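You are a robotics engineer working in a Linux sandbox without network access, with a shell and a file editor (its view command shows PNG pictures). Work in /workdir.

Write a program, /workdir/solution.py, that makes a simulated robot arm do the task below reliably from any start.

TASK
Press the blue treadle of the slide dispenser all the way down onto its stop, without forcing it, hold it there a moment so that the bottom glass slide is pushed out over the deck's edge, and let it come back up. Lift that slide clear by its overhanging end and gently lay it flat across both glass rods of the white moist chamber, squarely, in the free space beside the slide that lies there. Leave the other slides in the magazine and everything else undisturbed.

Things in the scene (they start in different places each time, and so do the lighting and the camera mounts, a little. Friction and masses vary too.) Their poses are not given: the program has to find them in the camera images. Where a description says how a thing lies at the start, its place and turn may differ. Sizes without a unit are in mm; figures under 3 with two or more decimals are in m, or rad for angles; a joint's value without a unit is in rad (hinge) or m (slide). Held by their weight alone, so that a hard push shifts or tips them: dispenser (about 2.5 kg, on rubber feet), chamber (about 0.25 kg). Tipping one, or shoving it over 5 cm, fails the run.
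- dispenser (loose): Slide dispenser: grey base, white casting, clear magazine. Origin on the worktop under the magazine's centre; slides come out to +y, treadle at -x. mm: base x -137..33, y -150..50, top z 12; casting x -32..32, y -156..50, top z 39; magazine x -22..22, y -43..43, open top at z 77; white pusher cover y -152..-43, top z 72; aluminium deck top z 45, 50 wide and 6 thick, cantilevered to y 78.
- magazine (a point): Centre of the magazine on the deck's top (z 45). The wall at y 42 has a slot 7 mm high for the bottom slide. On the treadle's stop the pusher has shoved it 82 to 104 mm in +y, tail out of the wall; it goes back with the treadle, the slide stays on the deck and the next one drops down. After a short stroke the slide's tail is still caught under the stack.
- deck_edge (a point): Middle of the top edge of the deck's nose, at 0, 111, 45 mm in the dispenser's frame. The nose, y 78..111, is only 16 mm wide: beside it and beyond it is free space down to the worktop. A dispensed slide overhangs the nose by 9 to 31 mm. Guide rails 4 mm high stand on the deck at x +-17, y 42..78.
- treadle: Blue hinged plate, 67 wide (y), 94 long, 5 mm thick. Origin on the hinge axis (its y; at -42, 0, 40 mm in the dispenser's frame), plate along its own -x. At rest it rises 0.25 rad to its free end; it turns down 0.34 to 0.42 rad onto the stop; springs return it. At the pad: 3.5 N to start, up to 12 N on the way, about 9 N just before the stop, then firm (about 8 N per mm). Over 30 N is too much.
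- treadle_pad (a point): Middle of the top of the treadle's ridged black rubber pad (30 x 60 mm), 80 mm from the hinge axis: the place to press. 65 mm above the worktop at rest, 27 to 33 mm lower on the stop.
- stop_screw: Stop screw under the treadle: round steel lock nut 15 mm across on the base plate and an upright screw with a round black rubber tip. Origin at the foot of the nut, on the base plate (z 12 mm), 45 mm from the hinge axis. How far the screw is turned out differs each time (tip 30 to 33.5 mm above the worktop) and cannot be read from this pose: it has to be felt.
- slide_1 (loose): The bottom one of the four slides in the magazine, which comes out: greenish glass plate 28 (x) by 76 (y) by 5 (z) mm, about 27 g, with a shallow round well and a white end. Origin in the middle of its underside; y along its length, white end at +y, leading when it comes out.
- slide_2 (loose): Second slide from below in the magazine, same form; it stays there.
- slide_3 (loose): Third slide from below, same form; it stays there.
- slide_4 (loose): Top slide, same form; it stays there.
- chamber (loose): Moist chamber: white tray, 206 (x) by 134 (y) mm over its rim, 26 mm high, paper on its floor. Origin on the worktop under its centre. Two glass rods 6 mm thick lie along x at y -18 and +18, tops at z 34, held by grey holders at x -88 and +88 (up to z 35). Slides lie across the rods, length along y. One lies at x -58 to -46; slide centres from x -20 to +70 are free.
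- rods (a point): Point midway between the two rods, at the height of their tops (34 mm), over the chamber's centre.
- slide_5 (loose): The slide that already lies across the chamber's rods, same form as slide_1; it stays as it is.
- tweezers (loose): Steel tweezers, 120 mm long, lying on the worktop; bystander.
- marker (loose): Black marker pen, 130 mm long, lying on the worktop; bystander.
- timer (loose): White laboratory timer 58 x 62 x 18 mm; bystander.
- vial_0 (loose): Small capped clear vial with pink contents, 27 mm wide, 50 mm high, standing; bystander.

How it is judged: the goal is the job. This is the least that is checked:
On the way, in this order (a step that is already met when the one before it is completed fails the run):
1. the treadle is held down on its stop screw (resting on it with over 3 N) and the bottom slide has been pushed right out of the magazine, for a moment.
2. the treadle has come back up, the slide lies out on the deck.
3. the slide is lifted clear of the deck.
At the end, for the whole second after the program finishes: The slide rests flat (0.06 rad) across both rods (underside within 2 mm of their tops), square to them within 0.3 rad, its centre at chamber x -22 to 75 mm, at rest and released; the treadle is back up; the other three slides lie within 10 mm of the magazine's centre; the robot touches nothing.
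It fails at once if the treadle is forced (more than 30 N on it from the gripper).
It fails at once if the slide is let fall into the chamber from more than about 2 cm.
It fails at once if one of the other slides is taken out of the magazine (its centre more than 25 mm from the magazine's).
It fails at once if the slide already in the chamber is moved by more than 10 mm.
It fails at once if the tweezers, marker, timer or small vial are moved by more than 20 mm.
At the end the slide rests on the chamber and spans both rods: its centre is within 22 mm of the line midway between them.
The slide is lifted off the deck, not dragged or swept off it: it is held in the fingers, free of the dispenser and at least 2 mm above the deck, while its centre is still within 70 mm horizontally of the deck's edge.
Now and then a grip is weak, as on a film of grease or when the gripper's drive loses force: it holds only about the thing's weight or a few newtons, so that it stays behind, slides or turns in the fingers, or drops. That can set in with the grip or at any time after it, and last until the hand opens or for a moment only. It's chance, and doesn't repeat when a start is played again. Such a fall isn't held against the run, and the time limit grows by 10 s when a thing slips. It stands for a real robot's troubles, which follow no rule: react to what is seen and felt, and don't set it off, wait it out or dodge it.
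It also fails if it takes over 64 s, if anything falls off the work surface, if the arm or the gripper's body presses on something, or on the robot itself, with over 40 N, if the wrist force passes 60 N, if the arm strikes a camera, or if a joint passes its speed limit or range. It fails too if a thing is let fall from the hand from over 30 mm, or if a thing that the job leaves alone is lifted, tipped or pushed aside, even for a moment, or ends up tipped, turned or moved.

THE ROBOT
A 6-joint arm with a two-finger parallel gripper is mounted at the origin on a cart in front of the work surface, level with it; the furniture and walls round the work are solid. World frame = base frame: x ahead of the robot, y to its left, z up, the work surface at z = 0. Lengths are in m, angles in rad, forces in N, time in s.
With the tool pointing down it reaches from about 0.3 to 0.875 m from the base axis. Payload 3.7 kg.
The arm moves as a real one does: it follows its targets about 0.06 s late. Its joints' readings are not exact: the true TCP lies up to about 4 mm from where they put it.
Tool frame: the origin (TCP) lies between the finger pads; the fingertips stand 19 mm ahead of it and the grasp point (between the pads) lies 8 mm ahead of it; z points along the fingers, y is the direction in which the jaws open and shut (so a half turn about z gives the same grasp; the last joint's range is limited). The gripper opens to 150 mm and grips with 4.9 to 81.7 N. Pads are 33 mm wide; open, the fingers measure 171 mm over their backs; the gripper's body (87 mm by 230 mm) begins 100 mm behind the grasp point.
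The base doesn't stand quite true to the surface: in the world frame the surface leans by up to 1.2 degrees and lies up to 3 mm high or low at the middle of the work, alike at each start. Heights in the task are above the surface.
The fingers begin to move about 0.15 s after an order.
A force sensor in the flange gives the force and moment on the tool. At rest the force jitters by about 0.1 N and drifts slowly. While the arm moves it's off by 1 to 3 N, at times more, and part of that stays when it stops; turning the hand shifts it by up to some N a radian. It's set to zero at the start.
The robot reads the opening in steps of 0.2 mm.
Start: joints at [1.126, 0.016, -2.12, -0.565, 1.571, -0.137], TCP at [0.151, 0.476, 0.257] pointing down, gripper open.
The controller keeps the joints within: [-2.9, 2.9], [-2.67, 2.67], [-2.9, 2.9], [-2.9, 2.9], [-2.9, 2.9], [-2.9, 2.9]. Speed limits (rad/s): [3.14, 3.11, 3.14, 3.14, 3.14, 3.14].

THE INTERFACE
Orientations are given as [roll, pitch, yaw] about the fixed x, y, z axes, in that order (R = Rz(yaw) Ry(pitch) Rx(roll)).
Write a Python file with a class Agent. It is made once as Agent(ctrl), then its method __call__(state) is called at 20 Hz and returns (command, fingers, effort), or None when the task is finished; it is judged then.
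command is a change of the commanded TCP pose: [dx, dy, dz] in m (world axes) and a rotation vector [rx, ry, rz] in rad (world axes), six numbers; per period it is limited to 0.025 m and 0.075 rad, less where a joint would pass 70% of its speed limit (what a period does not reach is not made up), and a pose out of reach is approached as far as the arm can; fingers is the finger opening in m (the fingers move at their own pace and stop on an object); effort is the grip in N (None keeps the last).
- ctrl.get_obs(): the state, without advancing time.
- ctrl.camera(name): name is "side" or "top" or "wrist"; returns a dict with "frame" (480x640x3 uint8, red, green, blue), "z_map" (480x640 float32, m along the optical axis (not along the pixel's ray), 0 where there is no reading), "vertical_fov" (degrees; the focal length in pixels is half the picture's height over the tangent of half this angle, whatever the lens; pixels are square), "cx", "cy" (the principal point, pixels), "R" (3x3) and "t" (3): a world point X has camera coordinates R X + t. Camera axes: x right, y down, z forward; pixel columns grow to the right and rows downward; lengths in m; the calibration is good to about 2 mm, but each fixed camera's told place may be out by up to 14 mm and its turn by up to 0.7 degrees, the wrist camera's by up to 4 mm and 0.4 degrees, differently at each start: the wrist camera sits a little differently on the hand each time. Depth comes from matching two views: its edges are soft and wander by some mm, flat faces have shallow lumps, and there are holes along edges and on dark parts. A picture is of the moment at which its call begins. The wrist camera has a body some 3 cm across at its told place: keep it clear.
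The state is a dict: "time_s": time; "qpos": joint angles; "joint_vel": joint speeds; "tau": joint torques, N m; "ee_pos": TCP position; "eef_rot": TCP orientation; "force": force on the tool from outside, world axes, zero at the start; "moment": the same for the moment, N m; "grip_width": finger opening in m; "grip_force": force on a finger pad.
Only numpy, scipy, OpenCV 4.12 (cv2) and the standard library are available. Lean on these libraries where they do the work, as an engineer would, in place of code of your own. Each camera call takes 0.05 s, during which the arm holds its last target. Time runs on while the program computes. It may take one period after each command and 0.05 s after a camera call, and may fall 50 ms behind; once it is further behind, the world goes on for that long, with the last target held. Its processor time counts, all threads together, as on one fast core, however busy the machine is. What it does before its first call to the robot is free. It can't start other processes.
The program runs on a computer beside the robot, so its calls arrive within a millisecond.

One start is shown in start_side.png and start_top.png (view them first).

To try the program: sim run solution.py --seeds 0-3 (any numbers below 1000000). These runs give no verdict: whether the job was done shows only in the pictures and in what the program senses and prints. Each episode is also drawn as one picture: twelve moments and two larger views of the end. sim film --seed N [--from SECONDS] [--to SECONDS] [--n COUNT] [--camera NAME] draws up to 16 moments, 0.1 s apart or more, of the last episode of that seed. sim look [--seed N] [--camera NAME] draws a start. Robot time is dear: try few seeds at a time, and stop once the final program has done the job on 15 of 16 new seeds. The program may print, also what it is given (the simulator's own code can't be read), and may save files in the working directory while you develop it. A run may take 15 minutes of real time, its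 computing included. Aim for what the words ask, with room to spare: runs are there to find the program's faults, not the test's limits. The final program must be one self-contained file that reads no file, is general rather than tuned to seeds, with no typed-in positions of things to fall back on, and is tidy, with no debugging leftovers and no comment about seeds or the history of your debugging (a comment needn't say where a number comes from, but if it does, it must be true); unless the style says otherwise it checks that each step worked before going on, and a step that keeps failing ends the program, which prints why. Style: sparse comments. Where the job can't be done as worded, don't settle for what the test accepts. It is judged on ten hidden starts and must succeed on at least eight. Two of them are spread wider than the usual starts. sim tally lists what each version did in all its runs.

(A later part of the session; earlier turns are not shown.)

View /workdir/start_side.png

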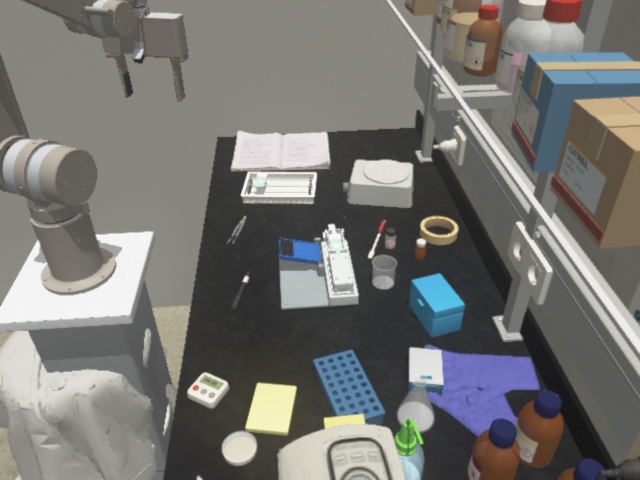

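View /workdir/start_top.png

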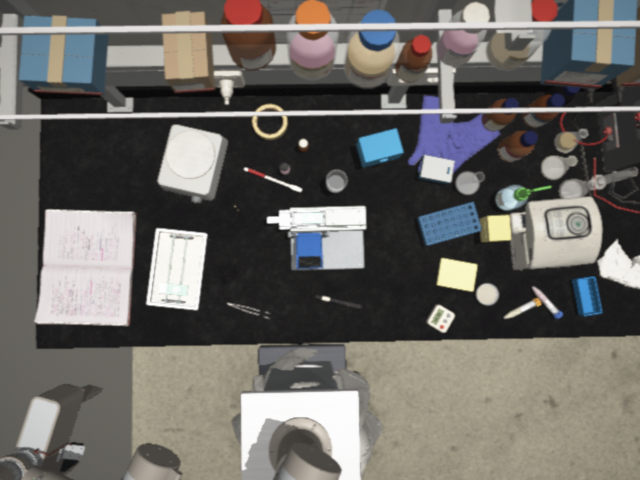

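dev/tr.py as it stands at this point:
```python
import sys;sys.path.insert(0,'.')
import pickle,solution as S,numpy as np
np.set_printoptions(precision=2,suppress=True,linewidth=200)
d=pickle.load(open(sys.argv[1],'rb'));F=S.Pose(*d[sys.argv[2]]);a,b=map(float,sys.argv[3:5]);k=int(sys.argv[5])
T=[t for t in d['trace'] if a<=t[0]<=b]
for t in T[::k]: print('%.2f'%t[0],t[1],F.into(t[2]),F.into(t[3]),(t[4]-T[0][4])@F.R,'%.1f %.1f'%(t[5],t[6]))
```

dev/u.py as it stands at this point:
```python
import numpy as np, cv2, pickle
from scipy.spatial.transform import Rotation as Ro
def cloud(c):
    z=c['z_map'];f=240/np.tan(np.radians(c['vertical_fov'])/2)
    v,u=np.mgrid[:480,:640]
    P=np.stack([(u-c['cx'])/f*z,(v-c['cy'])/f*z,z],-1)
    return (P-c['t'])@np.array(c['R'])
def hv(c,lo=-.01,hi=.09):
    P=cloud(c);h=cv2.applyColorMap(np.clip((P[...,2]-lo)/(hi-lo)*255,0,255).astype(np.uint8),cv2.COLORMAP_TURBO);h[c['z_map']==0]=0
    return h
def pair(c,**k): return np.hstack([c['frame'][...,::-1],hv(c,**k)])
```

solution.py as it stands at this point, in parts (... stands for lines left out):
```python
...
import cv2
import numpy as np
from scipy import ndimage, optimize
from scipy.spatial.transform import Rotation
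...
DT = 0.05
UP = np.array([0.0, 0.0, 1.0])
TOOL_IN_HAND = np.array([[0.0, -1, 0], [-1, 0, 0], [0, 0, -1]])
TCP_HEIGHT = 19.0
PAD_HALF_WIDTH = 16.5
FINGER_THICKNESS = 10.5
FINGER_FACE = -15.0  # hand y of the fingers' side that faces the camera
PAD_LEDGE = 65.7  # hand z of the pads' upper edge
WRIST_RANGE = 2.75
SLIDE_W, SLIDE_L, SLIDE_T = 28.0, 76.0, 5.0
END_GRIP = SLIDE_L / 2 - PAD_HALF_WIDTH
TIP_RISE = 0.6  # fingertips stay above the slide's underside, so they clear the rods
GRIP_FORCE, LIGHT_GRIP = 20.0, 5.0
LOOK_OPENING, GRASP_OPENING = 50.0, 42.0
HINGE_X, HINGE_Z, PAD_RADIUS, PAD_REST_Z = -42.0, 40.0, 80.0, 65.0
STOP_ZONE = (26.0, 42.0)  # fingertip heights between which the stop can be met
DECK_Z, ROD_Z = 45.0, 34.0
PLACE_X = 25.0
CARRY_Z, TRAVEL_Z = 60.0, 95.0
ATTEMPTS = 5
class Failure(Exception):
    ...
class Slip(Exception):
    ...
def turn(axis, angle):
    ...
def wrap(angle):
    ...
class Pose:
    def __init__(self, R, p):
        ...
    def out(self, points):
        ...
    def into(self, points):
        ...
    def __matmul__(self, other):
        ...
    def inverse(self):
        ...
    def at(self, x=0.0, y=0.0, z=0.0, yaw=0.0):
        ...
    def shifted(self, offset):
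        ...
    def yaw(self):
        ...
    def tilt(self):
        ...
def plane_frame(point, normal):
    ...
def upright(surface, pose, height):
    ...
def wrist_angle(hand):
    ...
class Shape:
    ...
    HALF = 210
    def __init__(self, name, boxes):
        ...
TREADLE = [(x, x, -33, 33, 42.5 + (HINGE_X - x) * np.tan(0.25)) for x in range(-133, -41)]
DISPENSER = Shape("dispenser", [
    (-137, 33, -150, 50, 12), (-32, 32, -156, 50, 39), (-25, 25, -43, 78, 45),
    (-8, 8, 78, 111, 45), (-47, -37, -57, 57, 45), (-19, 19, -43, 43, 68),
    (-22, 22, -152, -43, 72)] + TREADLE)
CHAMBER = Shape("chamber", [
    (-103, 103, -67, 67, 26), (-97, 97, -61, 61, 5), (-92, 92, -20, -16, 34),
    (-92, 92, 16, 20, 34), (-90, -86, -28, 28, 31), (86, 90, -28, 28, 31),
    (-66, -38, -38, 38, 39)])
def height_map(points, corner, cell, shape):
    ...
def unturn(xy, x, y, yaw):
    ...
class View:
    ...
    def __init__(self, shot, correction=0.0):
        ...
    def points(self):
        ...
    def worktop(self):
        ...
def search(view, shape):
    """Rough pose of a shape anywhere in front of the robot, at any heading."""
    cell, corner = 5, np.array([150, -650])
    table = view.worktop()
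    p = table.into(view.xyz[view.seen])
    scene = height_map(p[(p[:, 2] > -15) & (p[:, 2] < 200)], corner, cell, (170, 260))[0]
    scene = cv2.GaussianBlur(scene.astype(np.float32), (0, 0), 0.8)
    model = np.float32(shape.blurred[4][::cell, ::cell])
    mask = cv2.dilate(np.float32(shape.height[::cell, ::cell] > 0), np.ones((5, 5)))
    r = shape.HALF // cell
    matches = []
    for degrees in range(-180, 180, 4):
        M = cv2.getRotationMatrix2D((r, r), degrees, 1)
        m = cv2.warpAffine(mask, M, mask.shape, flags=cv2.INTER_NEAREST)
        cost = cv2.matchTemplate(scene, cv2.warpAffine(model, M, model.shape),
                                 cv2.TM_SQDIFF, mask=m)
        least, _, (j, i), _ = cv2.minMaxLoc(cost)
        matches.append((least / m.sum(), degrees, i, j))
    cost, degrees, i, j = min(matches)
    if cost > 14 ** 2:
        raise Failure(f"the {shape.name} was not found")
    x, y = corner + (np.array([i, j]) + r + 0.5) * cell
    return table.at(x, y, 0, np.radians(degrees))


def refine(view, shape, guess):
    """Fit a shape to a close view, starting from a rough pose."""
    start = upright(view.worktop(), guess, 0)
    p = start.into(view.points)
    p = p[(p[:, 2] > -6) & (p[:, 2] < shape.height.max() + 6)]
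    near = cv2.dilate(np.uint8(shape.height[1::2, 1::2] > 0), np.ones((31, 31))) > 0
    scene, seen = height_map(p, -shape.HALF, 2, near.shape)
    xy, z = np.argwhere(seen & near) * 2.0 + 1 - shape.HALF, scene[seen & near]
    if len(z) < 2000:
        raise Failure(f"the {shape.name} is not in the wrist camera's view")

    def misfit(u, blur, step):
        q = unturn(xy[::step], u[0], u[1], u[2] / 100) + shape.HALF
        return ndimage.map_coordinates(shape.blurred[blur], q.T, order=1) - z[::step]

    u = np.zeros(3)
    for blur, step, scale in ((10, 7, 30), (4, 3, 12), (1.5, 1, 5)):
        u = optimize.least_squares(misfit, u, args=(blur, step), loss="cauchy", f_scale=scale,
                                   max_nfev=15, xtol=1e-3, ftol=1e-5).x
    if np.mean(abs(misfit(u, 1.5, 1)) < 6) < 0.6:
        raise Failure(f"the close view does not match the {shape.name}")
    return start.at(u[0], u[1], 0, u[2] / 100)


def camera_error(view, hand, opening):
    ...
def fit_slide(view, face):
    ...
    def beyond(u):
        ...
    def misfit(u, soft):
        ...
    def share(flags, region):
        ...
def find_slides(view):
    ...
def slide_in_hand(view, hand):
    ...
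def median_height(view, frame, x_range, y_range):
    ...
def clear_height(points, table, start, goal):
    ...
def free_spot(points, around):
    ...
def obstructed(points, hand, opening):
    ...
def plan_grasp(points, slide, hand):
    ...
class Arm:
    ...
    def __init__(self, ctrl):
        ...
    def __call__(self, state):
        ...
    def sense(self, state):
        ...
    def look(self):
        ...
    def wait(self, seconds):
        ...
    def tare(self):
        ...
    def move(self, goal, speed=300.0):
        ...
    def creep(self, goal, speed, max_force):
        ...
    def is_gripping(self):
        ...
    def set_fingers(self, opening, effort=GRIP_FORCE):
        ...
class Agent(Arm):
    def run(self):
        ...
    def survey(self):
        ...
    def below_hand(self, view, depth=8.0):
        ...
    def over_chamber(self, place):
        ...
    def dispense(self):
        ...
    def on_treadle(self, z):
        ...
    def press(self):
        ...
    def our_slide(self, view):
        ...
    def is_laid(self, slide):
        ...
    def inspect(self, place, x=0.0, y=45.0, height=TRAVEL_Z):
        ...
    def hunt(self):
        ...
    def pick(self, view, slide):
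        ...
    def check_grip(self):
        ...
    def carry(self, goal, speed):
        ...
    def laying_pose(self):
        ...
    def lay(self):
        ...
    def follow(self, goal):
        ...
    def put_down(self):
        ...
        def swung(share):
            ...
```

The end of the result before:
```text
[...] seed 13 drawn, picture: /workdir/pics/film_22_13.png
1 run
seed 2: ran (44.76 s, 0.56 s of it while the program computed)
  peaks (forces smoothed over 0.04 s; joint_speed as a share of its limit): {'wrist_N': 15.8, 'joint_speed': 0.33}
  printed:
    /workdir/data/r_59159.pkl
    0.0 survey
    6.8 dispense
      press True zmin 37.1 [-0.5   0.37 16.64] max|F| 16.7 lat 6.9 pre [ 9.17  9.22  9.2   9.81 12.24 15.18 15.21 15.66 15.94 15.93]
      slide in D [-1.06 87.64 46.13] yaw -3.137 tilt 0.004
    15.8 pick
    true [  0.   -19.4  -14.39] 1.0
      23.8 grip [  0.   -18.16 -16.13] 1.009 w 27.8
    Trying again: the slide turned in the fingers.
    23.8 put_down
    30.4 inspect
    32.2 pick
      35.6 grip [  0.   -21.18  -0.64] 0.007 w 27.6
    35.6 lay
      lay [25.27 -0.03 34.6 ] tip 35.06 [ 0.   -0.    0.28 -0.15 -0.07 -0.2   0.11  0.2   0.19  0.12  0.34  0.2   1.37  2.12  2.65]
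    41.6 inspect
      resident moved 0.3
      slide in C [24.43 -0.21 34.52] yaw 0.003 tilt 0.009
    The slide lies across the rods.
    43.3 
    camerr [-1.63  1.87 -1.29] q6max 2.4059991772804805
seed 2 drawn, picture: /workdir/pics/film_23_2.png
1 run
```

```bash
cd /workdir; python3 dev/tr.py data/r_29521.pkl C 25.5 26.3 1 | cut -c1-150; python3 dev/tr.py data/r_8557.pkl C 26.1 26.9 1 | cut -c1-150;python3 dev/tr.py data/r_59159.pkl C 26.5 31 3 | cut -c1-150; sim film --seed 2 --from 26.5 --to 31.5 --n 12 --camera wrist
```

```text
25.53 lay/lay/wait [24.85 21.35 60.29] [24.78 21.23 59.83] [0. 0. 0.] 27.8 20.0
25.58 lay/lay/wait [24.95 21.38 60.37] [24.78 21.23 59.83] [0.31 0.09 0.2 ] 27.8 20.0
25.63 lay/lay/carry [25.02 21.39 60.42] [24.79 21.25 59.22] [ 0.43 -0.17  0.13] 27.8 20.0
25.73 lay/lay/carry [25.17 21.44 60.54] [24.81 21.3  57.61] [ 0.02  0.07 -0.22] 27.8 20.0
25.78 lay/lay/carry [25.63 21.58 60.71] [24.84 21.38 55.27] [-0.31  0.05  0.48] 27.8 20.0
25.83 lay/lay/carry [26.2  21.71 59.99] [24.87 21.46 52.5 ] [0.12 0.12 0.69] 27.8 20.0
25.88 lay/lay/carry [26.46 21.85 57.97] [24.91 21.55 49.58] [-0.35  0.14  0.79] 27.8 20.0
25.98 lay/lay/carry [25.17 21.83 52.51] [24.94 21.64 46.81] [-0.29 -0.13  0.31] 27.8 20.0
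26.03 lay/lay/carry [25.4  21.9  50.59] [24.97 21.71 44.47] [-0.58 -0.04  0.71] 27.8 8.4
26.08 lay/lay/carry [25.62 22.06 48.08] [24.99 21.76 42.85] [0.25 0.18 0.4 ] 28.0 2.9
26.13 put_down/follow [25.32 22.14 45.22] [24.99 21.76 44.19] [ 1.   -0.63  0.46] 27.1 20.0
26.23 put_down/follow [24.57 22.07 42.24] [24.99 21.77 47.78] [-0.37 -0.65  0.44] 27.1 20.0
26.28 put_down/follow [24.45 22.02 43.11] [24.99 21.77 52.97] [ 0.3  -0.2  -0.03] 27.1 20.0
26.12 lay/lay/carry [ 26.58 -10.77  60.93] [25.95  1.62 59.99] [0. 0. 0.] 27.6 20.0
26.22 lay/lay/carry [26.8  -2.59 61.15] [25.67  7.66 59.99] [-0.36  0.68  0.36] 27.6 20.0
26.27 lay/lay/carry [26.24  1.47 60.79] [25.42 13.21 59.99] [-0.86 -0.62  0.17] 27.6 20.0
26.32 lay/lay/carry [25.81  7.27 60.63] [25.21 17.78 59.99] [-0.94 -0.44  0.01] 27.6 20.0
26.37 lay/lay/carry [25.66 13.39 60.7 ] [25.06 20.88 59.99] [-0.11  0.8   0.22] 27.6 20.0
26.47 lay/lay/carry [25.5  20.32 60.85] [25.01 22.02 59.99] [-0.51  0.41  0.58] 28.0 3.0
26.52 lay/lay/wait [25.05 21.72 60.56] [25.01 22.02 59.99] [-0.14  0.46  0.11] 26.5 20.1
26.57 lay/lay/wait [24.88 22.74 60.45] [25.01 22.02 59.99] [0.58 0.93 0.11] 26.5 20.0
26.62 lay/lay/wait [24.96 22.94 60.52] [25.01 22.02 59.99] [0.29 0.37 0.28] 26.5 20.0
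26.67 lay/lay/wait [24.96 22.95 60.52] [25.01 22.02 59.99] [0.53 0.59 0.28] 26.5 20.0
26.72 put_down/follow [24.95 22.96 60.51] [25.01 22.02 61.31] [-0.02  0.63  0.21] 26.5 20.0
26.82 put_down/follow [24.82 22.89 60.41] [25.01 22.02 64.78] [0.18 0.92 0.42] 26.5 20.0
26.87 put_down/follow [24.13 22.51 60.56] [25.01 22.02 69.69] [-0.4   0.42 -1.39] 26.5 20.0
26.50 put_down/move [  45.33 -213.18  126.3 ] [  43.43 -211.5   112.86] [0. 0. 0.] 27.8 20.0
26.65 put_down/move [  43.44 -210.31  107.45] [  42.94 -207.97   92.59] [ 0.54  0.14 -0.26] 27.8 20.0
26.80 put_down/move [  42.15 -206.67   85.7 ] [  42.43 -204.32   71.6 ] [ 0.14 -0.33  0.19] 27.8 20.0
26.95 put_down/move [  41.3  -203.     64.93] [  42.01 -201.29   54.17] [-0.14 -0.39 -1.58] 27.8 20.0
27.10 put_down/move [  40.63 -200.19   49.12] [  41.78 -199.62   44.57] [ 0.16  1.37 -1.77] 27.8 20.0
27.25 put_down/tare [  40.78 -198.94   43.15] [  41.76 -199.5    43.84] [ 0.46  0.59 -1.45] 28.0 5.0
27.40 put_down/move [  41.48 -198.77   44.19] [  41.75 -199.49   43.25] [-0.16  0.05 -0.78] 28.0 5.0
27.55 put_down/move [  42.67 -198.31   44.56] [  41.74 -199.47   40.83] [-0.04 -0.23 -0.66] 28.0 5.0
27.70 put_down/move [  42.57 -198.47   41.43] [  41.72 -199.45   37.92] [ 0.34  0.29 -0.74] 28.0 5.0
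27.85 put_down/move [  41.91 -198.91   37.81] [  41.71 -199.43   36.  ] [ 0.01 -0.26 -0.91] 28.0 5.0
28.00 put_down [  41.7  -199.02   36.27] [  41.6  -198.62   34.96] [ 0.52  0.56 -1.04] 28.0 5.0
28.15 put_down [  42.16 -196.96   35.4 ] [  41.28 -196.29   32.25] [ 0.45  0.04 -0.71] 28.0 5.0
28.30 put_down [  41.41 -195.14   32.05] [  40.98 -194.08   29.44] [0.31 0.   0.07] 28.0 5.0
28.45 put_down [  41.05 -192.95   29.11] [  40.7  -192.01   26.56] [ 0.72  0.67 -0.18] 28.0 5.0
28.60 put_down [  40.73 -190.9    26.18] [  40.43 -190.08   23.59] [ 0.57  0.37 -0.16] 28.0 5.0
28.75 put_down [  40.44 -189.     23.18] [  40.19 -188.29   20.55] [0.61 0.66 0.03] 28.0 5.0
28.90 put_down [  40.22 -187.25   20.12] [  39.97 -186.64   17.45] [-0.09  0.48  0.04] 28.0 5.0
29.05 put_down [  39.98 -185.64   17.  ] [  39.76 -185.15   14.29] [ 0.96 -0.26  0.24] 28.0 5.0
29.20 put_down [  39.79 -184.2    13.82] [  39.58 -183.8    11.08] [ 0.27 -0.47  0.62] 28.0 5.0
29.35 put_down [  39.62 -182.9    10.6 ] [  39.42 -182.61    7.83] [0.24 0.29 0.35] 28.0 5.0
29.50 put_down [  39.47 -181.78    7.34] [  39.28 -181.58    4.55] [0.92 0.32 0.49] 28.0 5.0
29.65 put_down [  39.14 -180.94    4.29] [  39.17 -180.7     3.71] [ 0.87 -0.38  0.25] 28.0 5.0
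29.80 put_down [  39.15 -180.05    4.15] [  39.07 -179.99    3.37] [ 0.17 -0.53 -0.19] 28.0 5.0
29.95 put_down [  39.26 -179.26    4.1 ] [  38.99 -179.43    3.02] [ 0.01 -0.87 -0.04] 28.0 5.0
30.10 put_down [  39.14 -178.8     3.64] [  38.94 -179.04    2.67] [ 0.57 -0.48 -0.67] 28.0 5.0
30.25 put_down/wait [  38.99 -178.61    3.15] [  38.92 -178.94    2.56] [0.2  0.16 0.15] 28.0 5.0
30.40 inspect/set_fingers/wait [  38.79 -179.03    2.78] [  38.92 -178.94    2.56] [ 0.46 -0.24 -0.27] 27.8 20.0
30.55 inspect/set_fingers/wait [  38.78 -179.      2.79] [  38.92 -178.94    2.56] [ 0.34  0.18 -0.31] 31.5 0.0
30.70 inspect/set_fingers [  38.7  -178.88    2.78] [  38.92 -178.94    2.56] [-0.01 -0.07 -0.38] 41.4 0.0
30.85 inspect/move [  38.69 -178.7     2.93] [  38.93 -178.94    5.41] [ 0.23 -0.1  -0.89] 41.9 0.0
31.00 inspect/move [  38.06 -178.98    7.96] [  38.93 -178.94   18.38] [ 0.38 -0.25 -1.43] 42.1 0.0
picture: /workdir/pics/part_2_2.png
```

View /workdir/pics/part_2_2.png

```bash
cd /workdir; cat > dev/dropat.py <<'E'

_Dbg=Agent
class Agent(_Dbg):
    first=True
    def lay(s):
        if s.first:
            s.first=False
            yield from s.move(s.chamber.at(*AT)@s.grip.inverse(),200);yield from s.wait(.3)
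            s.opening=34;yield from s.wait(.4);s.check_grip()
        yield from super().lay()
E
(cat solution.py dev/dbg.py; echo "AT=(25,-21,58)"; cat dev/dropat.py) > dev/f1.py
(cat solution.py dev/dbg.py; echo "AT=(35,-30,58,0.9)"; cat dev/dropat.py) > dev/f2.py
sim run dev/f1.py --seeds 14; sim run dev/f2.py --seeds 15
```

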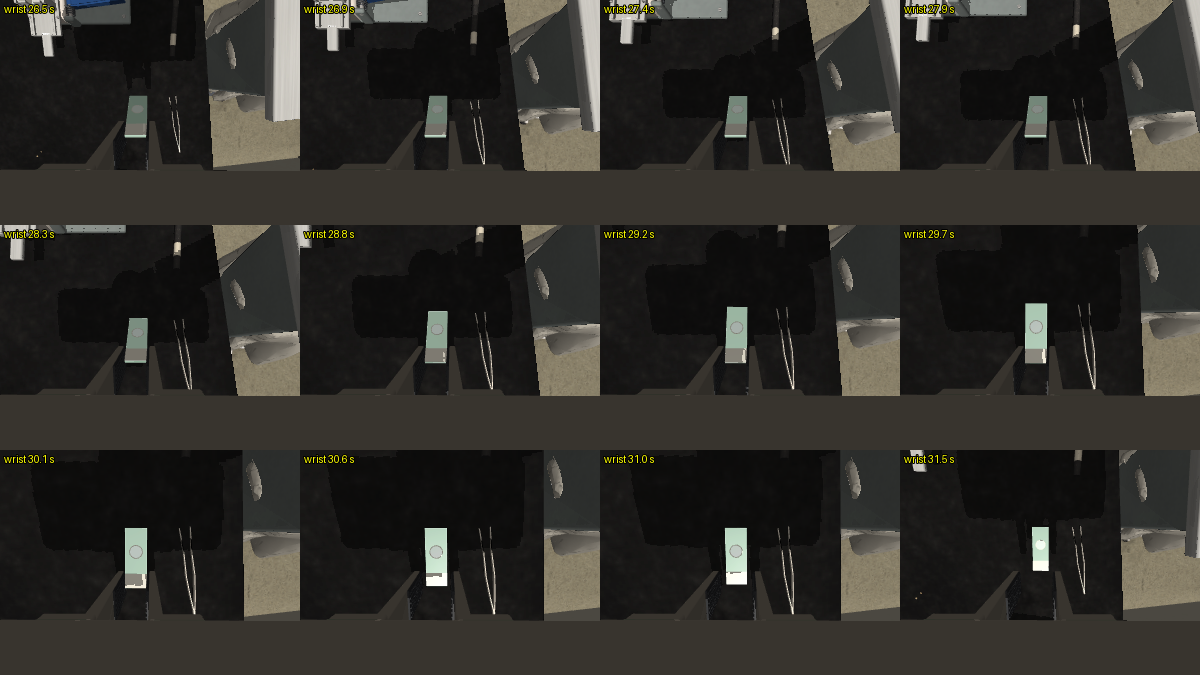

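```text
seed 14: ran (34.92 s, 0.67 s of it while the program computed)
  peaks (forces smoothed over 0.04 s; joint_speed as a share of its limit): {'wrist_N': 16.4, 'joint_speed': 0.3}
  printed:
    /workdir/data/r_7054.pkl
    0.0 survey
    5.9 dispense
      press True zmin 35.8 [-0.9   0.45 16.83] max|F| 16.9 lat 6.3 pre [ 9.39  9.96 10.06 10.   12.62 15.8  15.03 16.36 16.44 16.57]
      slide in D [-1.29 92.85 45.87] yaw 0.005 tilt 0.006
      slide in C [  33.39 -186.73   45.89] yaw 0.287 tilt 0.006
    15.2 pick
      18.2 grip [  0.   -20.38  -0.58] 0.006 w 27.6
    18.2 lay
      20.2 grip [  0.   -20.38  -0.58] 0.006 w 33.9
    Trying again: the slide left the fingers.
    20.2 inspect
      resident moved 0.2
      slide in C [ 25.77 -28.75  27.12] yaw -3.136 tilt 0.667
    21.8 pick
      26.6 grip [  0.   -21.59   0.49] -0.000 w 27.8
    26.6 lay
      lay [25.1   0.02 34.75] tip 34.26 [ 0.    0.1  -0.14 -0.07 -0.13 -0.38 -0.37 -0.28 -0.1   0.   -0.28 -0.06  0.44  1.42  1.84]
    31.8 inspect
      resident moved 0.3
      slide in C [24.94 -0.58 34.5 ] yaw 3.136 tilt 0.005
    The slide lies across the rods.
    33.5 
    camerr [-1.72  0.42 -0.16] q6max 2.0436051218354665
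seed 14 drawn, picture: /workdir/pics/film_24_14.png
1 run
seed 15: ran (30.04 s, 0.89 s of it while the program computed)
  peaks (forces smoothed over 0.04 s; joint_speed as a share of its limit): {'wrist_N': 15.56, 'joint_speed': 0.33}
  printed:
    /workdir/data/r_9132.pkl
    0.0 survey
    5.8 dispense
      press True zmin 36.2 [-0.78  0.25 16.08] max|F| 16.4 lat 5.6 pre [ 9.12  9.21  9.84  9.63 12.34 14.91 14.94 15.32 15.55 16.16]
      slide in D [-0.43 93.08 45.53] yaw 3.140 tilt 0.005
    14.9 pick
      17.9 grip [  0.   -20.41  -0.46] 0.006 w 27.8
    17.9 lay
      20.1 grip [  0.   -20.41  -0.46] 0.006 w 33.9
    Trying again: the slide left the fingers.
    20.1 inspect
    21.7 hunt
      resident moved 2.3
      resident moved 1.8
      resident moved 1.8
    Stopped: the slide cannot be found.
    28.6 
    camerr [ 2.55 -1.35  2.08] q6max 2.2122715806573003
seed 15 drawn, picture: /workdir/pics/film_25_15.png
1 run
```

```bash
cd /workdir; cat > dev/sh.py <<'E'
import sys;sys.path.insert(0,'dev')
from u import *
d=pickle.load(open(sys.argv[1],'rb'));n=int(sys.argv[2])
cv2.imwrite('pics/a.png',np.vstack([pair(s[2],lo=-.01,hi=.06)[:360] for s in d['shots'][-n:]]));print([(s[1],s[5]) for s in d['shots']])
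E
python3 dev/sh.py data/r_9132.pkl 5
```

View /workdir/pics/a.png

```text
[('', 0.0), ('survey/wait', 3.95), ('survey/wait', 3.95), ('survey/wait', 5.8), ('dispense/wait', 14.9), ('pick/wait', 17.85), ('lay/wait', 20.15), ('inspect/wait', 21.7), ('hunt/inspect/wait', 23.4333), ('hunt/inspect/wait', 25.1167), ('hunt/inspect/wait', 26.825), ('hunt/inspect/wait', 28.5583)]
```

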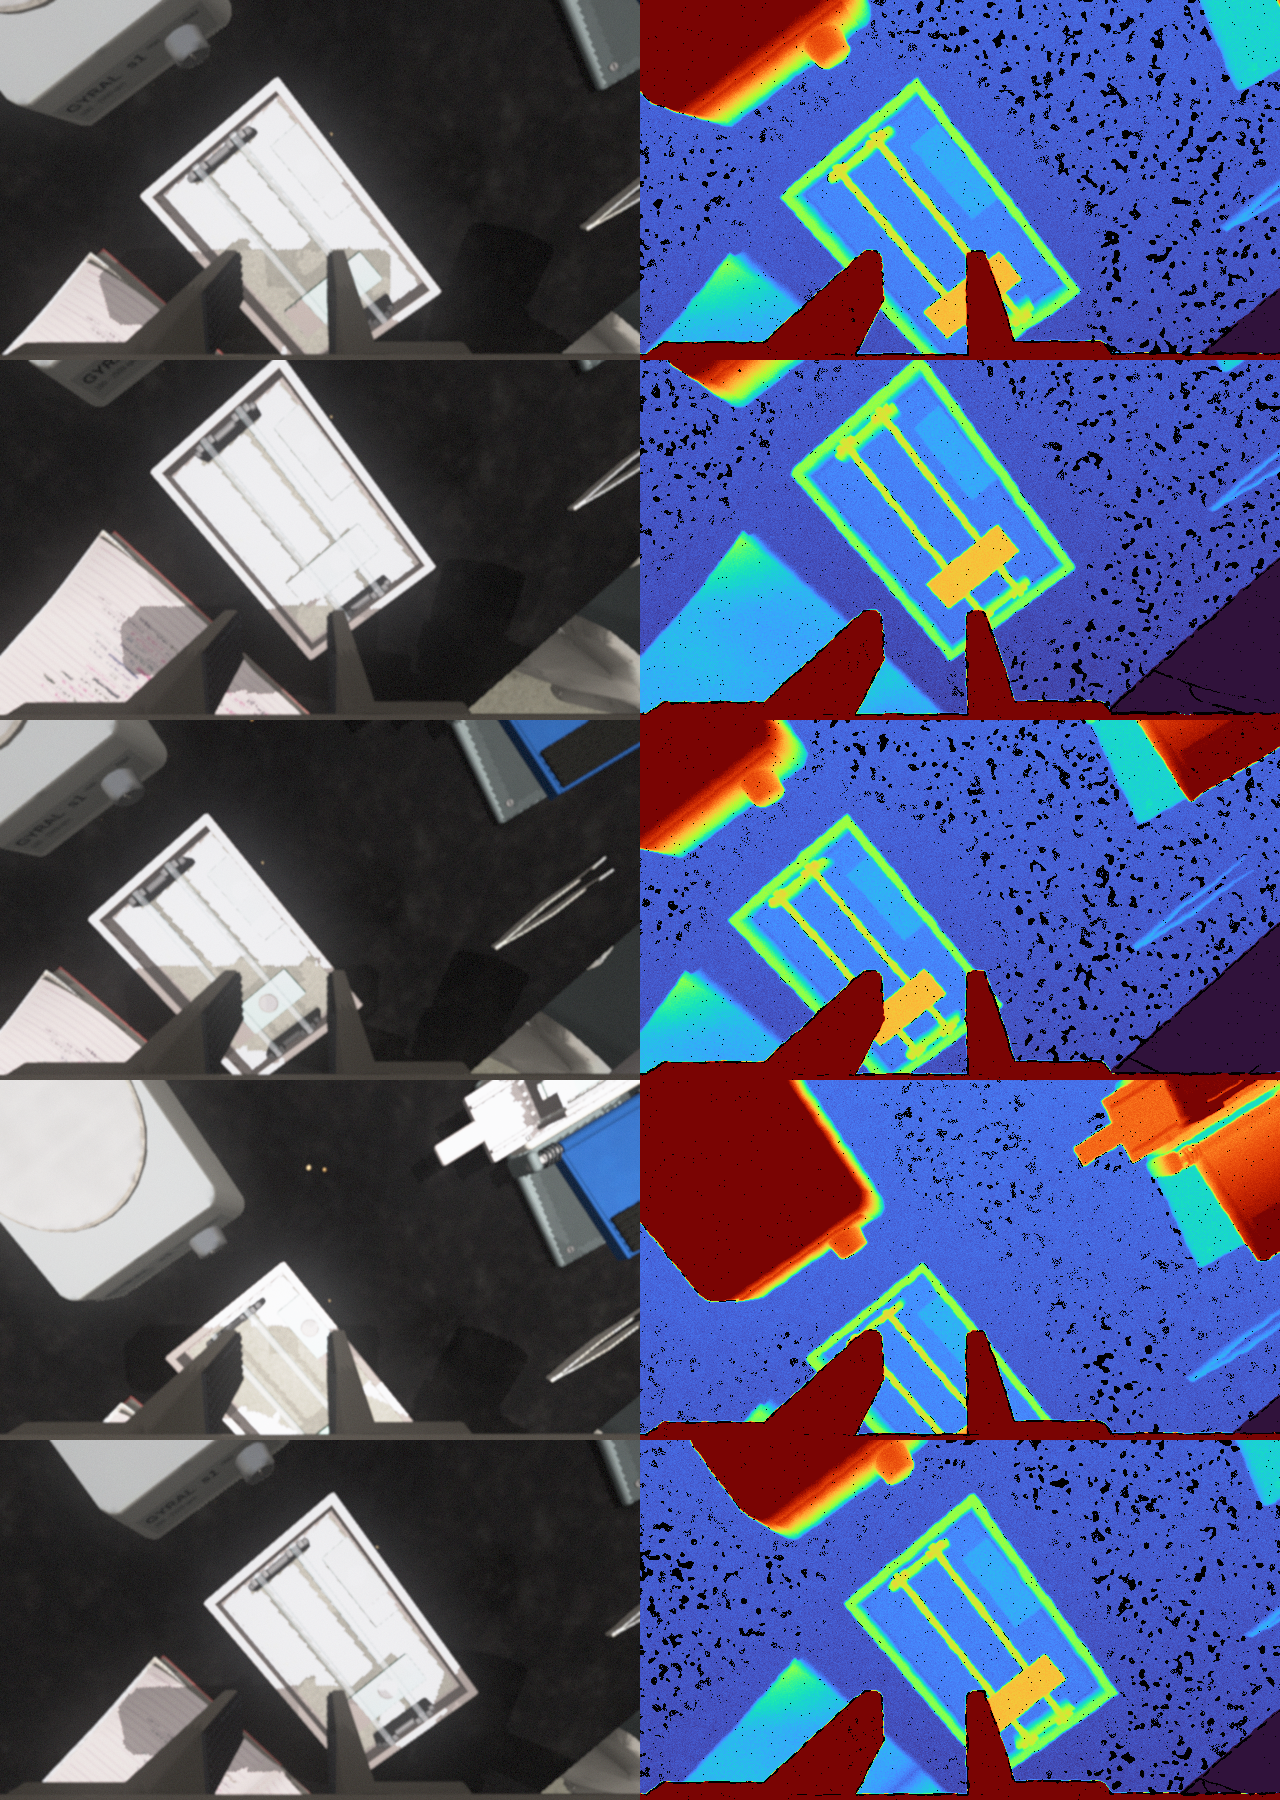

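```bash
cd /workdir; sed 's/s.chamber.at(\*AT)/s.dispenser.at(*AT)/' dev/dropat.py > dev/dropd.py
(cat solution.py dev/dbg.py; echo "AT=(0,114,59)"; cat dev/dropd.py) > dev/f1.py
(cat solution.py dev/dbg.py; echo "AT=(-10,104,59)"; cat dev/dropd.py) > dev/f2.py
(cat solution.py dev/dbg.py; echo "AT=(-3,128,59)"; cat dev/dropd.py) > dev/f3.py
sim run dev/f1.py --seeds 16; sim run dev/f2.py --seeds 17; sim run dev/f3.py --seeds 18
```

```text
seed 16: ran (33.74 s, 0.89 s of it while the program computed)
  peaks (forces smoothed over 0.04 s; joint_speed as a share of its limit): {'wrist_N': 15.33, 'joint_speed': 0.32}
  printed:
    /workdir/data/r_21692.pkl
    0.0 survey
    6.3 dispense
      press True zmin 35.5 [-0.5   0.95 15.76] max|F| 15.9 lat 6.2 pre [ 9.13  9.42  9.68  9.64 12.22 14.51 14.23 14.95 15.53 15.83]
      slide in D [-0.38 92.71 45.89] yaw 0.003 tilt 0.004
    15.7 pick
      18.6 grip [  0.   -21.09  -0.62] 0.007 w 27.6
    18.6 lay
      19.8 grip [  0.   -21.09  -0.62] 0.007 w 33.9
    Trying again: the slide left the fingers.
    19.8 inspect
      slide in D [ -1.7  157.96   0.55] yaw -3.130 tilt 0.005
    21.2 pick
      24.6 grip [  0.   -21.12  -0.68] 0.008 w 27.6
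    24.6 lay
      lay [25.22 -0.01 34.47] tip 34.99 [ 0.    0.07  0.26  0.16 -0.2   0.   -0.03  0.01 -0.27 -0.06  0.05  0.73  1.26  1.74  2.34]
    30.5 inspect
      resident moved 0.4
      slide in C [25.04 -0.95 34.4 ] yaw -3.141 tilt 0.006
    The slide lies across the rods.
    32.2 
    camerr [-0.57  1.04  1.62] q6max 2.238290088712264
seed 16 drawn, picture: /workdir/pics/film_26_16.png
1 run
seed 17: ran (34.88 s, 0.68 s of it while the program computed)
  peaks (forces smoothed over 0.04 s; joint_speed as a share of its limit): {'wrist_N': 15.73, 'joint_speed': 0.34}
  printed:
    /workdir/data/r_27250.pkl
    0.0 survey
    6.2 dispense
      press True zmin 33.6 [-0.48  0.67 15.95] max|F| 16.2 lat 7.2 pre [ 9.35  9.53  9.6   9.82 11.2  14.69 14.67 15.75 15.81 16.08]
      slide in D [ -0.93 100.97  46.28] yaw -0.002 tilt 0.004
    16.2 pick
      19.2 grip [  0.   -20.9   -0.61] 0.007 w 27.6
    19.2 lay
      20.2 grip [  0.   -20.9   -0.61] 0.007 w 33.9
    Trying again: the slide left the fingers.
    20.2 inspect
      slide in D [-42.08 113.28   0.68] yaw -0.359 tilt 0.006
    21.7 pick
      25.2 grip [  0.   -21.49  -0.76] 0.003 w 27.6
    25.2 lay
      lay [25.13  0.1  34.41] tip 35.1 [ 0.   -0.32 -0.19 -0.48 -0.59 -0.87 -0.81 -0.42 -0.25 -0.66 -0.66 -0.37  1.19  1.64  2.17]
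    31.6 inspect
      resident moved 0.3
      slide in C [23.95 -0.53 34.41] yaw -0.000 tilt 0.004
    The slide lies across the rods.
    33.3 
    camerr [-0.5  -3.52  2.11] q6max 2.316882941850941
seed 17 drawn, picture: /workdir/pics/film_27_17.png
1 run
seed 18: ran (34.29 s, 0.64 s of it while the program computed)
  peaks (forces smoothed over 0.04 s; joint_speed as a share of its limit): {'wrist_N': 15.64, 'joint_speed': 0.31}
  printed:
    /workdir/data/r_65387.pkl
    0.0 survey
    5.7 dispense
      press True zmin 34.0 [-0.73 -0.   15.82] max|F| 15.9 lat 6.3 pre [ 9.39  8.98  8.97  9.25 10.87 14.49 13.73 14.79 15.31 15.21]
      slide in D [-0.55 97.11 45.84] yaw -3.140 tilt 0.007
    15.7 pick
      18.7 grip [  0.   -20.71  -0.7 ] 0.009 w 27.6
    18.7 lay
      19.8 grip [  0.   -20.71  -0.7 ] 0.009 w 33.9
    Trying again: the slide left the fingers.
    19.8 inspect
      slide in D [ -2.89 150.05   0.56] yaw 0.015 tilt 0.012
    21.4 pick
      24.8 grip [  0.   -18.46  -3.02] 0.073 w 27.3
    24.8 lay
      25.1 grip [  0.   -20.67  -3.15] 0.072 w 27.3
      lay [25.13  0.11 34.39] tip 36.02 [0.   0.12 0.19 0.01 0.45 0.26 0.46 0.45 0.66 0.18 0.54 0.42 1.38 1.92 2.4 ]
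    31.2 inspect
      resident moved 0.5
      slide in C [24.72  0.09 34.52] yaw -0.015 tilt 0.007
    The slide lies across the rods.
    32.9 
    camerr [-1.59  1.17  2.37] q6max 1.9796753515591419
seed 18 drawn, picture: /workdir/pics/film_28_18.png
1 run
```

```bash
cd /workdir; cat > dev/t8.py <<'E'
import sys,glob;sys.path.insert(0,'.')
import pickle,numpy as np
src=open('solution.py').read().replace("    cost, degrees, i, j = min(matches)\n","""    cost, degrees, i, j = min(matches)
    o=[m for m in matches if np.hypot(m[2]-i,m[3]-j)>7];f=[m for m in matches if abs(m[1]-degrees)>90]
    print(shape.name,'%.1f'%cost**.5,degrees,'other %.1f'%min(o)[0]**.5,'flip %.1f'%min(f)[0]**.5,end=' | ')
""").replace("    if np.mean(abs(misfit(u, 1.5, 1)) < 6) < 0.6:","    print('fit %.2f'%np.mean(abs(misfit(u, 1.5, 1)) < 6),u.round(0),end=' ')\n    if 0:")
exec(src)
for fn in sorted(glob.glob('data/r_*.pkl')):
    try:d=pickle.load(open(fn,'rb'))
    except Exception: continue
    s=d['shots']
    if s[0][0]!='top': continue
    v=View(s[0][2]);D=search(v,DISPENSER);C=search(v,CHAMBER)
    refine(View(s[1][2]),CHAMBER,C);refine(View(s[3][2]),DISPENSER,D)
    worst=0
    for dx,dy,da in((22,22,.06),(-22,22,-.06),(22,-22,-.06),(-22,-22,.06)):
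        import io,contextlib
        with contextlib.redirect_stdout(io.StringIO()):
            for k,sh,G in((1,CHAMBER,Pose(*d['C'])),(3,DISPENSER,Pose(*d['D']))):
                worst=max(worst,np.linalg.norm(refine(View(s[k][2]),sh,G.at(dx,dy,0,da)).p-G.p))
    print('worst %.1f'%worst)
E
python3 dev/t8.py
```

```bash
cd /workdir; sed -n '/^# -* motion/,$p' solution.py
```

```text
dispenser 3.9 8 other 22.1 flip 22.1 | chamber 3.7 12 other 7.8 flip 9.1 | fit 0.93 [ 0.  3. -2.] fit 0.95 [-1.  7. -2.] worst 3.8
dispenser 5.0 8 other 20.4 flip 20.4 | chamber 3.5 -12 other 7.8 flip 7.9 | fit 0.91 [ 7. 13. -3.] fit 0.95 [ 8. 13. -3.] worst 2.2
dispenser 4.8 -4 other 22.5 flip 22.5 | chamber 3.7 -16 other 7.8 flip 7.8 | fit 0.92 [14. -9.  2.] fit 0.93 [ 11. -14.  -2.] worst 4.4
dispenser 5.7 8 other 22.2 flip 22.1 | chamber 3.8 -12 other 7.5 flip 7.5 | fit 0.91 [-2. 10. -3.] fit 0.95 [ 2. 10. -4.] worst 2.1
dispenser 4.9 8 other 22.4 flip 22.4 | chamber 3.4 12 other 7.6 flip 7.6 | fit 0.92 [ 3.  7. -2.] fit 0.95 [-0.  8.  2.] worst 0.5
dispenser 4.5 -8 other 21.8 flip 22.1 | chamber 3.3 -12 other 7.1 flip 7.1 | fit 0.91 [-16. -13.   0.] fit 0.95 [-13. -11.  -1.] worst 3.7
dispenser 5.2 -8 other 22.1 flip 22.1 | chamber 3.6 -12 other 8.4 flip 8.5 | fit 0.91 [ 4. -0. -1.] fit 0.95 [ 0. -1. -3.] worst 1.0
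dispenser 4.9 8 other 21.5 flip 21.5 | chamber 3.3 -12 other 7.8 flip 7.8 | fit 0.92 [-19. -12.  -4.] fit 0.95 [-20.  -1.   2.] worst 3.6
dispenser 4.7 -12 other 22.2 flip 22.2 | chamber 3.7 4 other 7.3 flip 7.3 | fit 0.93 [-6. -8.  0.] fit 0.95 [-8. -8.  1.] worst 3.4
dispenser 4.3 12 other 22.6 flip 22.6 | chamber 3.5 -4 other 7.4 flip 7.4 | fit 0.92 [  1. -12.  -1.] fit 0.95 [ -3. -12.  -0.] worst 2.2
dispenser 5.6 -4 other 22.2 flip 22.2 | chamber 4.1 -16 other 8.1 flip 9.0 | fit 0.90 [20.  9.  3.] fit 0.95 [15.  5. -3.] worst 3.6
dispenser 5.0 4 other 22.0 flip 22.0 | chamber 3.3 12 other 7.7 flip 7.7 | fit 0.92 [ 6. -9.  0.] fit 0.94 [ 8. -8.  1.] worst 4.2
dispenser 4.4 -16 other 21.9 flip 21.9 | chamber 3.7 -8 other 7.5 flip 7.5 | fit 0.92 [ 5. -7. -2.] fit 0.95 [ 4. -6. -0.] worst 3.7
dispenser 4.8 -8 other 21.7 flip 22.0 | chamber 3.8 -4 other 7.7 flip 7.7 | fit 0.91 [ 0. -5.  4.] fit 0.95 [ 0. -4.  0.] worst 5.0
dispenser 5.1 -8 other 22.0 flip 22.0 | chamber 3.5 -8 other 7.3 flip 7.3 | fit 0.93 [ 14. -16.   1.] fit 0.93 [ 14. -18.  -2.] worst 1.9
```

```text
# ---------------------------------------------------------------- motion

class Arm:
    """Motions are generators that yield one commanded hand pose per control period."""

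    def __init__(self, ctrl):
        self.ctrl = ctrl
        self.opening, self.effort = LOOK_OPENING, GRIP_FORCE
        self.camera_error = np.zeros(3)
        self.target = None
        self.holding = False
        self.job = self.run()

    def __call__(self, state):
        self.sense(state)
        self.target = self.target or self.hand
        try:
            target = next(self.job)
        except StopIteration:
            return None
        except Failure as failure:
            print(f"Stopped: {failure}.")
            return None
        shift = target.out(UP * TCP_HEIGHT) - self.target.out(UP * TCP_HEIGHT)
        twist = Rotation.from_matrix(target.R @ self.target.R.T).as_rotvec()
        self.target = target
        return np.r_[shift / 1000, twist], self.opening / 1000, self.effort

    def sense(self, state):
        R = Rotation.from_euler("xyz", state["eef_rot"]).as_matrix() @ TOOL_IN_HAND.T
        self.hand = Pose(R, np.asarray(state["ee_pos"]) * 1000).at(z=-TCP_HEIGHT)
        self.force = np.asarray(state["force"])
        self.width = state["grip_width"] * 1000

    def look(self):
        self.sense(self.ctrl.get_obs())
        return View(self.ctrl.camera("wrist"), -self.hand.R @ self.camera_error)

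    def wait(self, seconds):
        for _ in range(round(seconds / DT)):
            yield self.target

    def tare(self):
        samples = []
        for _ in range(3):
            yield self.target
            samples.append(self.force)
        return np.mean(samples, 0)

    def move(self, goal, speed=300.0):
        """A smooth straight move that turns the way the last joint allows."""
        start = self.target
        shift = goal.p - start.p
        sweep = wrap(np.arctan2(goal.p[1], goal.p[0]) - np.arctan2(start.p[1], start.p[0]))
        spin = sweep + wrist_angle(start) - wrist_angle(goal)
        lean = Rotation.from_matrix(turn("z", -spin) @ goal.R @ start.R.T).as_rotvec()
        distance = np.linalg.norm(shift)
        duration = max(1.5 * distance / speed, np.sqrt(distance / 200),
                       1.15 * abs(spin) + 2 * np.linalg.norm(lean), 0.2)
        for u in np.linspace(0, 1, int(duration / DT) + 2)[1:]:
            u = u * u * (3 - 2 * u)
            R = turn("z", spin * u) @ Rotation.from_rotvec(lean * u).as_matrix() @ start.R
            yield Pose(R, start.p + shift * u)

    def creep(self, goal, speed, max_force):
        """Bring the measured pose down onto the goal. Returns False if something is met first."""
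        zero = yield from self.tare()
        for _ in range(int((np.linalg.norm(goal.p - self.hand.p) / speed + 1) / DT)):
            if self.holding and not self.is_gripping():
                raise Slip("the slide left the fingers")
            if (self.force - zero) @ goal.R[:, 2] > max_force:
                yield self.target.at(z=speed * DT)
                return False
            error = goal.into(self.hand.p)
            if abs(error[2]) < 0.3 and np.hypot(*error[:2]) < 0.7:
                break
            step = np.clip(-error * [0.12, 0.12, 0.25], -speed * DT, speed * DT)
            yield Pose(goal.R, self.target.p + goal.R @ step)
        return True

    def is_gripping(self):
        return abs(self.width - SLIDE_W) < 2.5

    def set_fingers(self, opening, effort=GRIP_FORCE):
        self.opening, self.effort = opening, effort
        yield from self.wait(0.25)
        for _ in range(40):
            before = self.width
            yield self.target
            if abs(self.width - before) < 0.1:
                return


# ---------------------------------------------------------------- the job

class Agent(Arm):
    def run(self):
        yield from self.survey()
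        view = yield from self.dispense()
        for _ in range(ATTEMPTS):
            slide = self.our_slide(view)
            if slide is None:
                view, slide = yield from self.hunt()
            if self.is_laid(slide):
                print("The slide lies across the rods.")
                return
            self.last_seen = slide
            try:
                yield from self.pick(view, slide)
                yield from self.lay()
            except Slip as slip:
                print(f"Trying again: {slip}.")
                if self.holding and self.is_gripping():
                    yield from self.put_down()
            self.holding = False
            view = yield from self.inspect(self.last_seen)
        slide = self.our_slide(view)
        if slide is None or not self.is_laid(slide):
            raise Failure(f"the slide is not on the rods after {ATTEMPTS} attempts")
        print("The slide lies across the rods.")

    def survey(self):
        top = View(self.ctrl.camera("top"))
        self.dispenser, self.chamber = search(top, DISPENSER), search(top, CHAMBER)

        yield from self.move(self.over_chamber(self.chamber.at(PLACE_X)).at(0, 55, 110), 400)
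        yield from self.wait(0.25)
        self.camera_error = camera_error(self.look(), self.hand, self.width)
        view = self.look()
        self.chamber = refine(view, CHAMBER, self.chamber)
        self.scene = self.below_hand(view)
        slides = [s for s in find_slides(view) if (abs(self.chamber.into(s.p)) < 80).all()]
        if len(slides) != 1:
            raise Failure("the slide that lies in the chamber was not found")
        self.resident = slides[0]
        if self.chamber.into(self.resident.p)[0] > 0:
            self.chamber = self.chamber.at(yaw=np.pi)

        yield from self.move(self.dispenser.at(-70, 70, 120))
        yield from self.wait(0.25)
        view = self.look()
        self.dispenser = refine(view, DISPENSER, self.dispenser)
        self.scene = np.r_[self.scene, self.below_hand(view)]

    def below_hand(self, view, depth=8.0):
        points = view.points[::2]
        return points[self.hand.into(points)[:, 2] < -depth]

    def over_chamber(self, place):
        """The pose, or its half turn, that the wrist can take with the least swing."""
        options = [p for p in (place, place.at(yaw=np.pi)) if abs(wrist_angle(p)) < WRIST_RANGE]
        return min(options, key=lambda p: abs(wrist_angle(p) - wrist_angle(self.dispenser)))

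    def dispense(self):
        for _ in range(3):
            on_stop = yield from self.press()
            self.opening = LOOK_OPENING
            yield from self.move(self.dispenser.at(-20, 100, TRAVEL_Z))
            yield from self.move(self.dispenser.at(0, 130, TRAVEL_Z))
            yield from self.wait(0.25)
            view = self.look()
            if median_height(view, self.dispenser, (-127, -111), (0, 28)) < PAD_REST_Z - 5:
                raise Failure("the treadle has not come back up")
            # Once the stack has dropped, another stroke would push out a second slide.
            if median_height(view, self.dispenser, (-8, 8), (15, 32)) < DECK_Z + 3.6 * SLIDE_T:
                if not on_stop:
                    raise Failure("a slide came out, but the treadle's stop was not felt")
                self.last_seen = self.dispenser.at(0, 93, DECK_Z)
                return view
        raise Failure("the slide does not come out of the magazine")

    def on_treadle(self, z):
        """The hand pose that keeps the fingertips on the pad's arc at a height."""
        return self.dispenser.at(HINGE_X - np.sqrt(PAD_RADIUS ** 2 - (z - HINGE_Z) ** 2), 0, z)

    def press(self):
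        """One stroke of the treadle. Returns whether it was held on its stop."""
        z = PAD_REST_Z + 7
        self.opening = 0.0
        yield from self.move(upright(self.dispenser, self.on_treadle(z), TRAVEL_Z))
        yield from self.move(self.on_treadle(z))
        yield from self.set_fingers(0.0)
        zero = yield from self.tare()
        give, loads, hold, held = np.zeros(3), [], None, 0.0
        while z > STOP_ZONE[0] and held < 1.0:
            force = (self.force - zero) @ self.dispenser.R
            load = force[2]
            loads.append(load)
            if np.linalg.norm(force) > (25 if hold else 21):
                break
            if hold:
                z += np.clip(0.03 * (load - hold), -0.1, 0.3)
                held += DT
            elif z > STOP_ZONE[1]:
                z -= 1.0
            elif load > np.clip(np.median(loads[-30:]) + 5, 13, 17):
                hold = load + 2
            else:
                z -= 0.2
            give = np.clip(give + 0.04 * force * [1, 1, 0], -6, 6)  # shed side load
            yield self.on_treadle(z).at(*give)
        on_stop = held > 0.5 and np.median(loads[-10:]) > hold - 3
        while z < PAD_REST_Z + 6:
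            z += 1.5
            yield self.on_treadle(z).at(*give)
        yield from self.move(upright(self.dispenser, self.target, TRAVEL_Z))
        return on_stop

    def our_slide(self, view):
        slides = [s for s in find_slides(view)
                  if np.linalg.norm(s.p - self.resident.p) > 12
                  and np.linalg.norm(self.dispenser.into(s.p)[:2]) > 25]
        return min(slides, key=lambda s: np.linalg.norm(s.p - self.last_seen.p), default=None)

    def is_laid(self, slide):
        local = self.chamber.inverse() @ slide
        x, y, z = local.p
        return (-18 < x < 68 and abs(y) < 10 and abs(z - ROD_Z) < 2 and local.tilt < 0.05
                and abs(np.sin(local.yaw)) < 0.12)

    def inspect(self, place, x=0.0, y=45.0, height=TRAVEL_Z):
        """Open the hand, rise, and look at a place."""
        yield from self.set_fingers(max(self.opening, GRASP_OPENING))
        yield from self.move(upright(self.chamber, self.target, height), 150)
        self.opening = LOOK_OPENING
        yield from self.move(upright(self.chamber, Pose(self.target.R, place.p), height).at(x, y))
        yield from self.wait(0.25)
        return self.look()

    def hunt(self):
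        for x, y in ((0, 110), (-60, 40), (0, -30), (40, 70)):
            view = yield from self.inspect(self.last_seen, x, y, 125)
            slide = self.our_slide(view)
            if slide:
                return view, slide
        raise Failure("the slide cannot be found")

    def pick(self, view, slide):
        x, y, z = self.dispenser.into(slide.p)
        on_deck = abs(x) < 10 and 76 < y < 115 and abs(z - DECK_Z) < 3
        if slide.tilt > 0.9:
            raise Failure("the slide stands too steeply to be gripped")
        lying = self.dispenser.inverse() @ slide
        if lying.tilt < 0.04:
            slide = upright(self.dispenser, slide, z)
        if on_deck:
            grasp = slide.at(yaw=np.pi * (np.cos(lying.yaw) < 0)).at(0, END_GRIP, TIP_RISE)
            opening = GRASP_OPENING
        else:
            grasp, opening = plan_grasp(self.below_hand(view), slide, self.hand)

        self.opening = opening
        above = grasp.at(z=35)
        yield from self.move(above.shifted(UP * max(0, TRAVEL_Z - 15 - above.p[2])))
        yield from self.move(grasp.at(z=8), 150)
        if not (yield from self.creep(grasp, 10, 3)):
            yield from self.move(self.target.at(z=10))
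            raise Slip("the fingers met something on the way to the slide")
        yield from self.set_fingers(0.0)
        if not self.is_gripping():
            raise Slip("the fingers did not close on the slide's edges")

        self.grip = grasp.inverse() @ slide
        # Draw away from the magazine's wall, or up the slope that a fallen slide lies at.
        draw = np.clip(86 - y, 0, 3) if on_deck else 50 * grasp.R[2, 1]
        yield from self.move(self.target.at(0, draw, 14), 40)
        yield from self.wait(0.15)
        try:
            self.check_grip()
        except Slip:
            self.last_seen = slide
            if self.is_gripping():
                self.effort = LIGHT_GRIP
                yield from self.creep(grasp.at(z=1), 12, 6)
            raise
        self.holding = True

    def check_grip(self):
        """Update the slide's pose in the hand, and raise Slip if it cannot be laid like that."""
        view = self.look()
        grip = slide_in_hand(view, self.hand) if self.is_gripping() else None
        self.grip = grip or self.grip
        self.last_seen = self.hand @ self.grip
        if grip is None:
            raise Slip("the slide left the fingers")
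        if grip.tilt > 0.1:
            raise Slip("the slide turned in the fingers")
        return view

    def carry(self, goal, speed):
        for step, target in enumerate(self.move(goal, speed)):
            yield target
            if step % 4 == 3 or not self.is_gripping():
                self.check_grip()

    def laying_pose(self):
        return self.over_chamber(self.chamber.at(PLACE_X, 0, ROD_Z)) @ self.grip.inverse()

    def lay(self):
        height = clear_height(self.scene, self.chamber, self.target, self.laying_pose())
        yield from self.carry(upright(self.chamber, self.target, height), 100)
        yield from self.carry(upright(self.chamber, self.laying_pose(), height), 200)
        yield from self.wait(0.2)
        self.chamber = refine(self.check_grip(), CHAMBER, self.chamber)
        yield from self.carry(self.laying_pose().at(z=8), 60)
        yield from self.wait(0.1)
        self.check_grip()
        seat = self.laying_pose()
        clear = yield from self.creep(seat.at(z=2), 8, 2.5)
        if clear and (yield from self.creep(seat.at(z=-2.5), 2, 1.5)):
            print("The rods were not felt; letting go at their height.")
        self.last_seen = self.hand @ self.grip

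    def follow(self, goal):
        """Move for as long as the slide is in the fingers, noting where it was last."""
        for target in self.move(goal, 150):
            if not self.is_gripping():
                return
            self.last_seen = self.hand @ self.grip
            yield target

    def put_down(self):
        """Lay a slide that has turned in the fingers on the worktop, to grip it afresh."""
        hang = SLIDE_L * np.sin(self.grip.tilt)
        yield from self.follow(upright(self.chamber, self.target, CARRY_Z + 10 + hang))
        self.scene = np.r_[self.scene, self.below_hand(self.look(), hang + 15)]
        spot = free_spot(self.scene, upright(self.chamber, self.target, 0))
        height = clear_height(self.scene, self.chamber, self.target, spot) + 10 + hang
        yield from self.follow(upright(self.chamber, self.target, height))
        yield from self.follow(spot.at(z=height))
        yield from self.wait(0.15)
        view = self.look()
        grip = slide_in_hand(view, self.hand) if self.is_gripping() else None
        if grip is None:
            return
        self.last_seen = spot = upright(view.worktop(), spot, 0)
        pitch = np.arctan2(grip.R[2, 1], grip.R[1, 1])
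        side = np.sign(pitch)
        spine = grip.out([[0, y, SLIDE_T / 2] for y in np.arange(-SLIDE_L / 2, SLIDE_L / 2)])
        pivot = spine[np.argsort(np.maximum(abs(spine[:, 1]) - PAD_HALF_WIDTH, -spine[:, 2]))[:8]].mean(0)
        reach = np.linalg.norm(grip.out([0, -side * SLIDE_L / 2, SLIDE_T / 2]) - pivot)
        lean = np.clip(abs(pitch) - 0.7, 0, 0.6)

        def swung(share):
            """The low end stays on the worktop while the slide swings down about it."""
            slope = (abs(pitch) - lean) * share
            R = turn("x", -side * lean * share)
            p = [0, side * (reach * np.cos(slope) - SLIDE_L / 2), reach * np.sin(slope) + 2.5]
            p = p - R @ pivot
            p[2] = max(p[2], 2.5 + PAD_HALF_WIDTH * np.sin(lean * share))
            return spot @ Pose(R, p)

        yield from self.move(swung(1).shifted(8 * UP), 150)
        self.effort = LIGHT_GRIP
        zero = yield from self.tare()
        yield from self.move(swung(1), 20)
        for share in np.linspace(1, 0, int(10 + 35 * abs(pitch))):
            if not self.is_gripping() or (self.force - zero)[2] > 12:
                break
            yield swung(share)
        yield from self.wait(0.15)
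```

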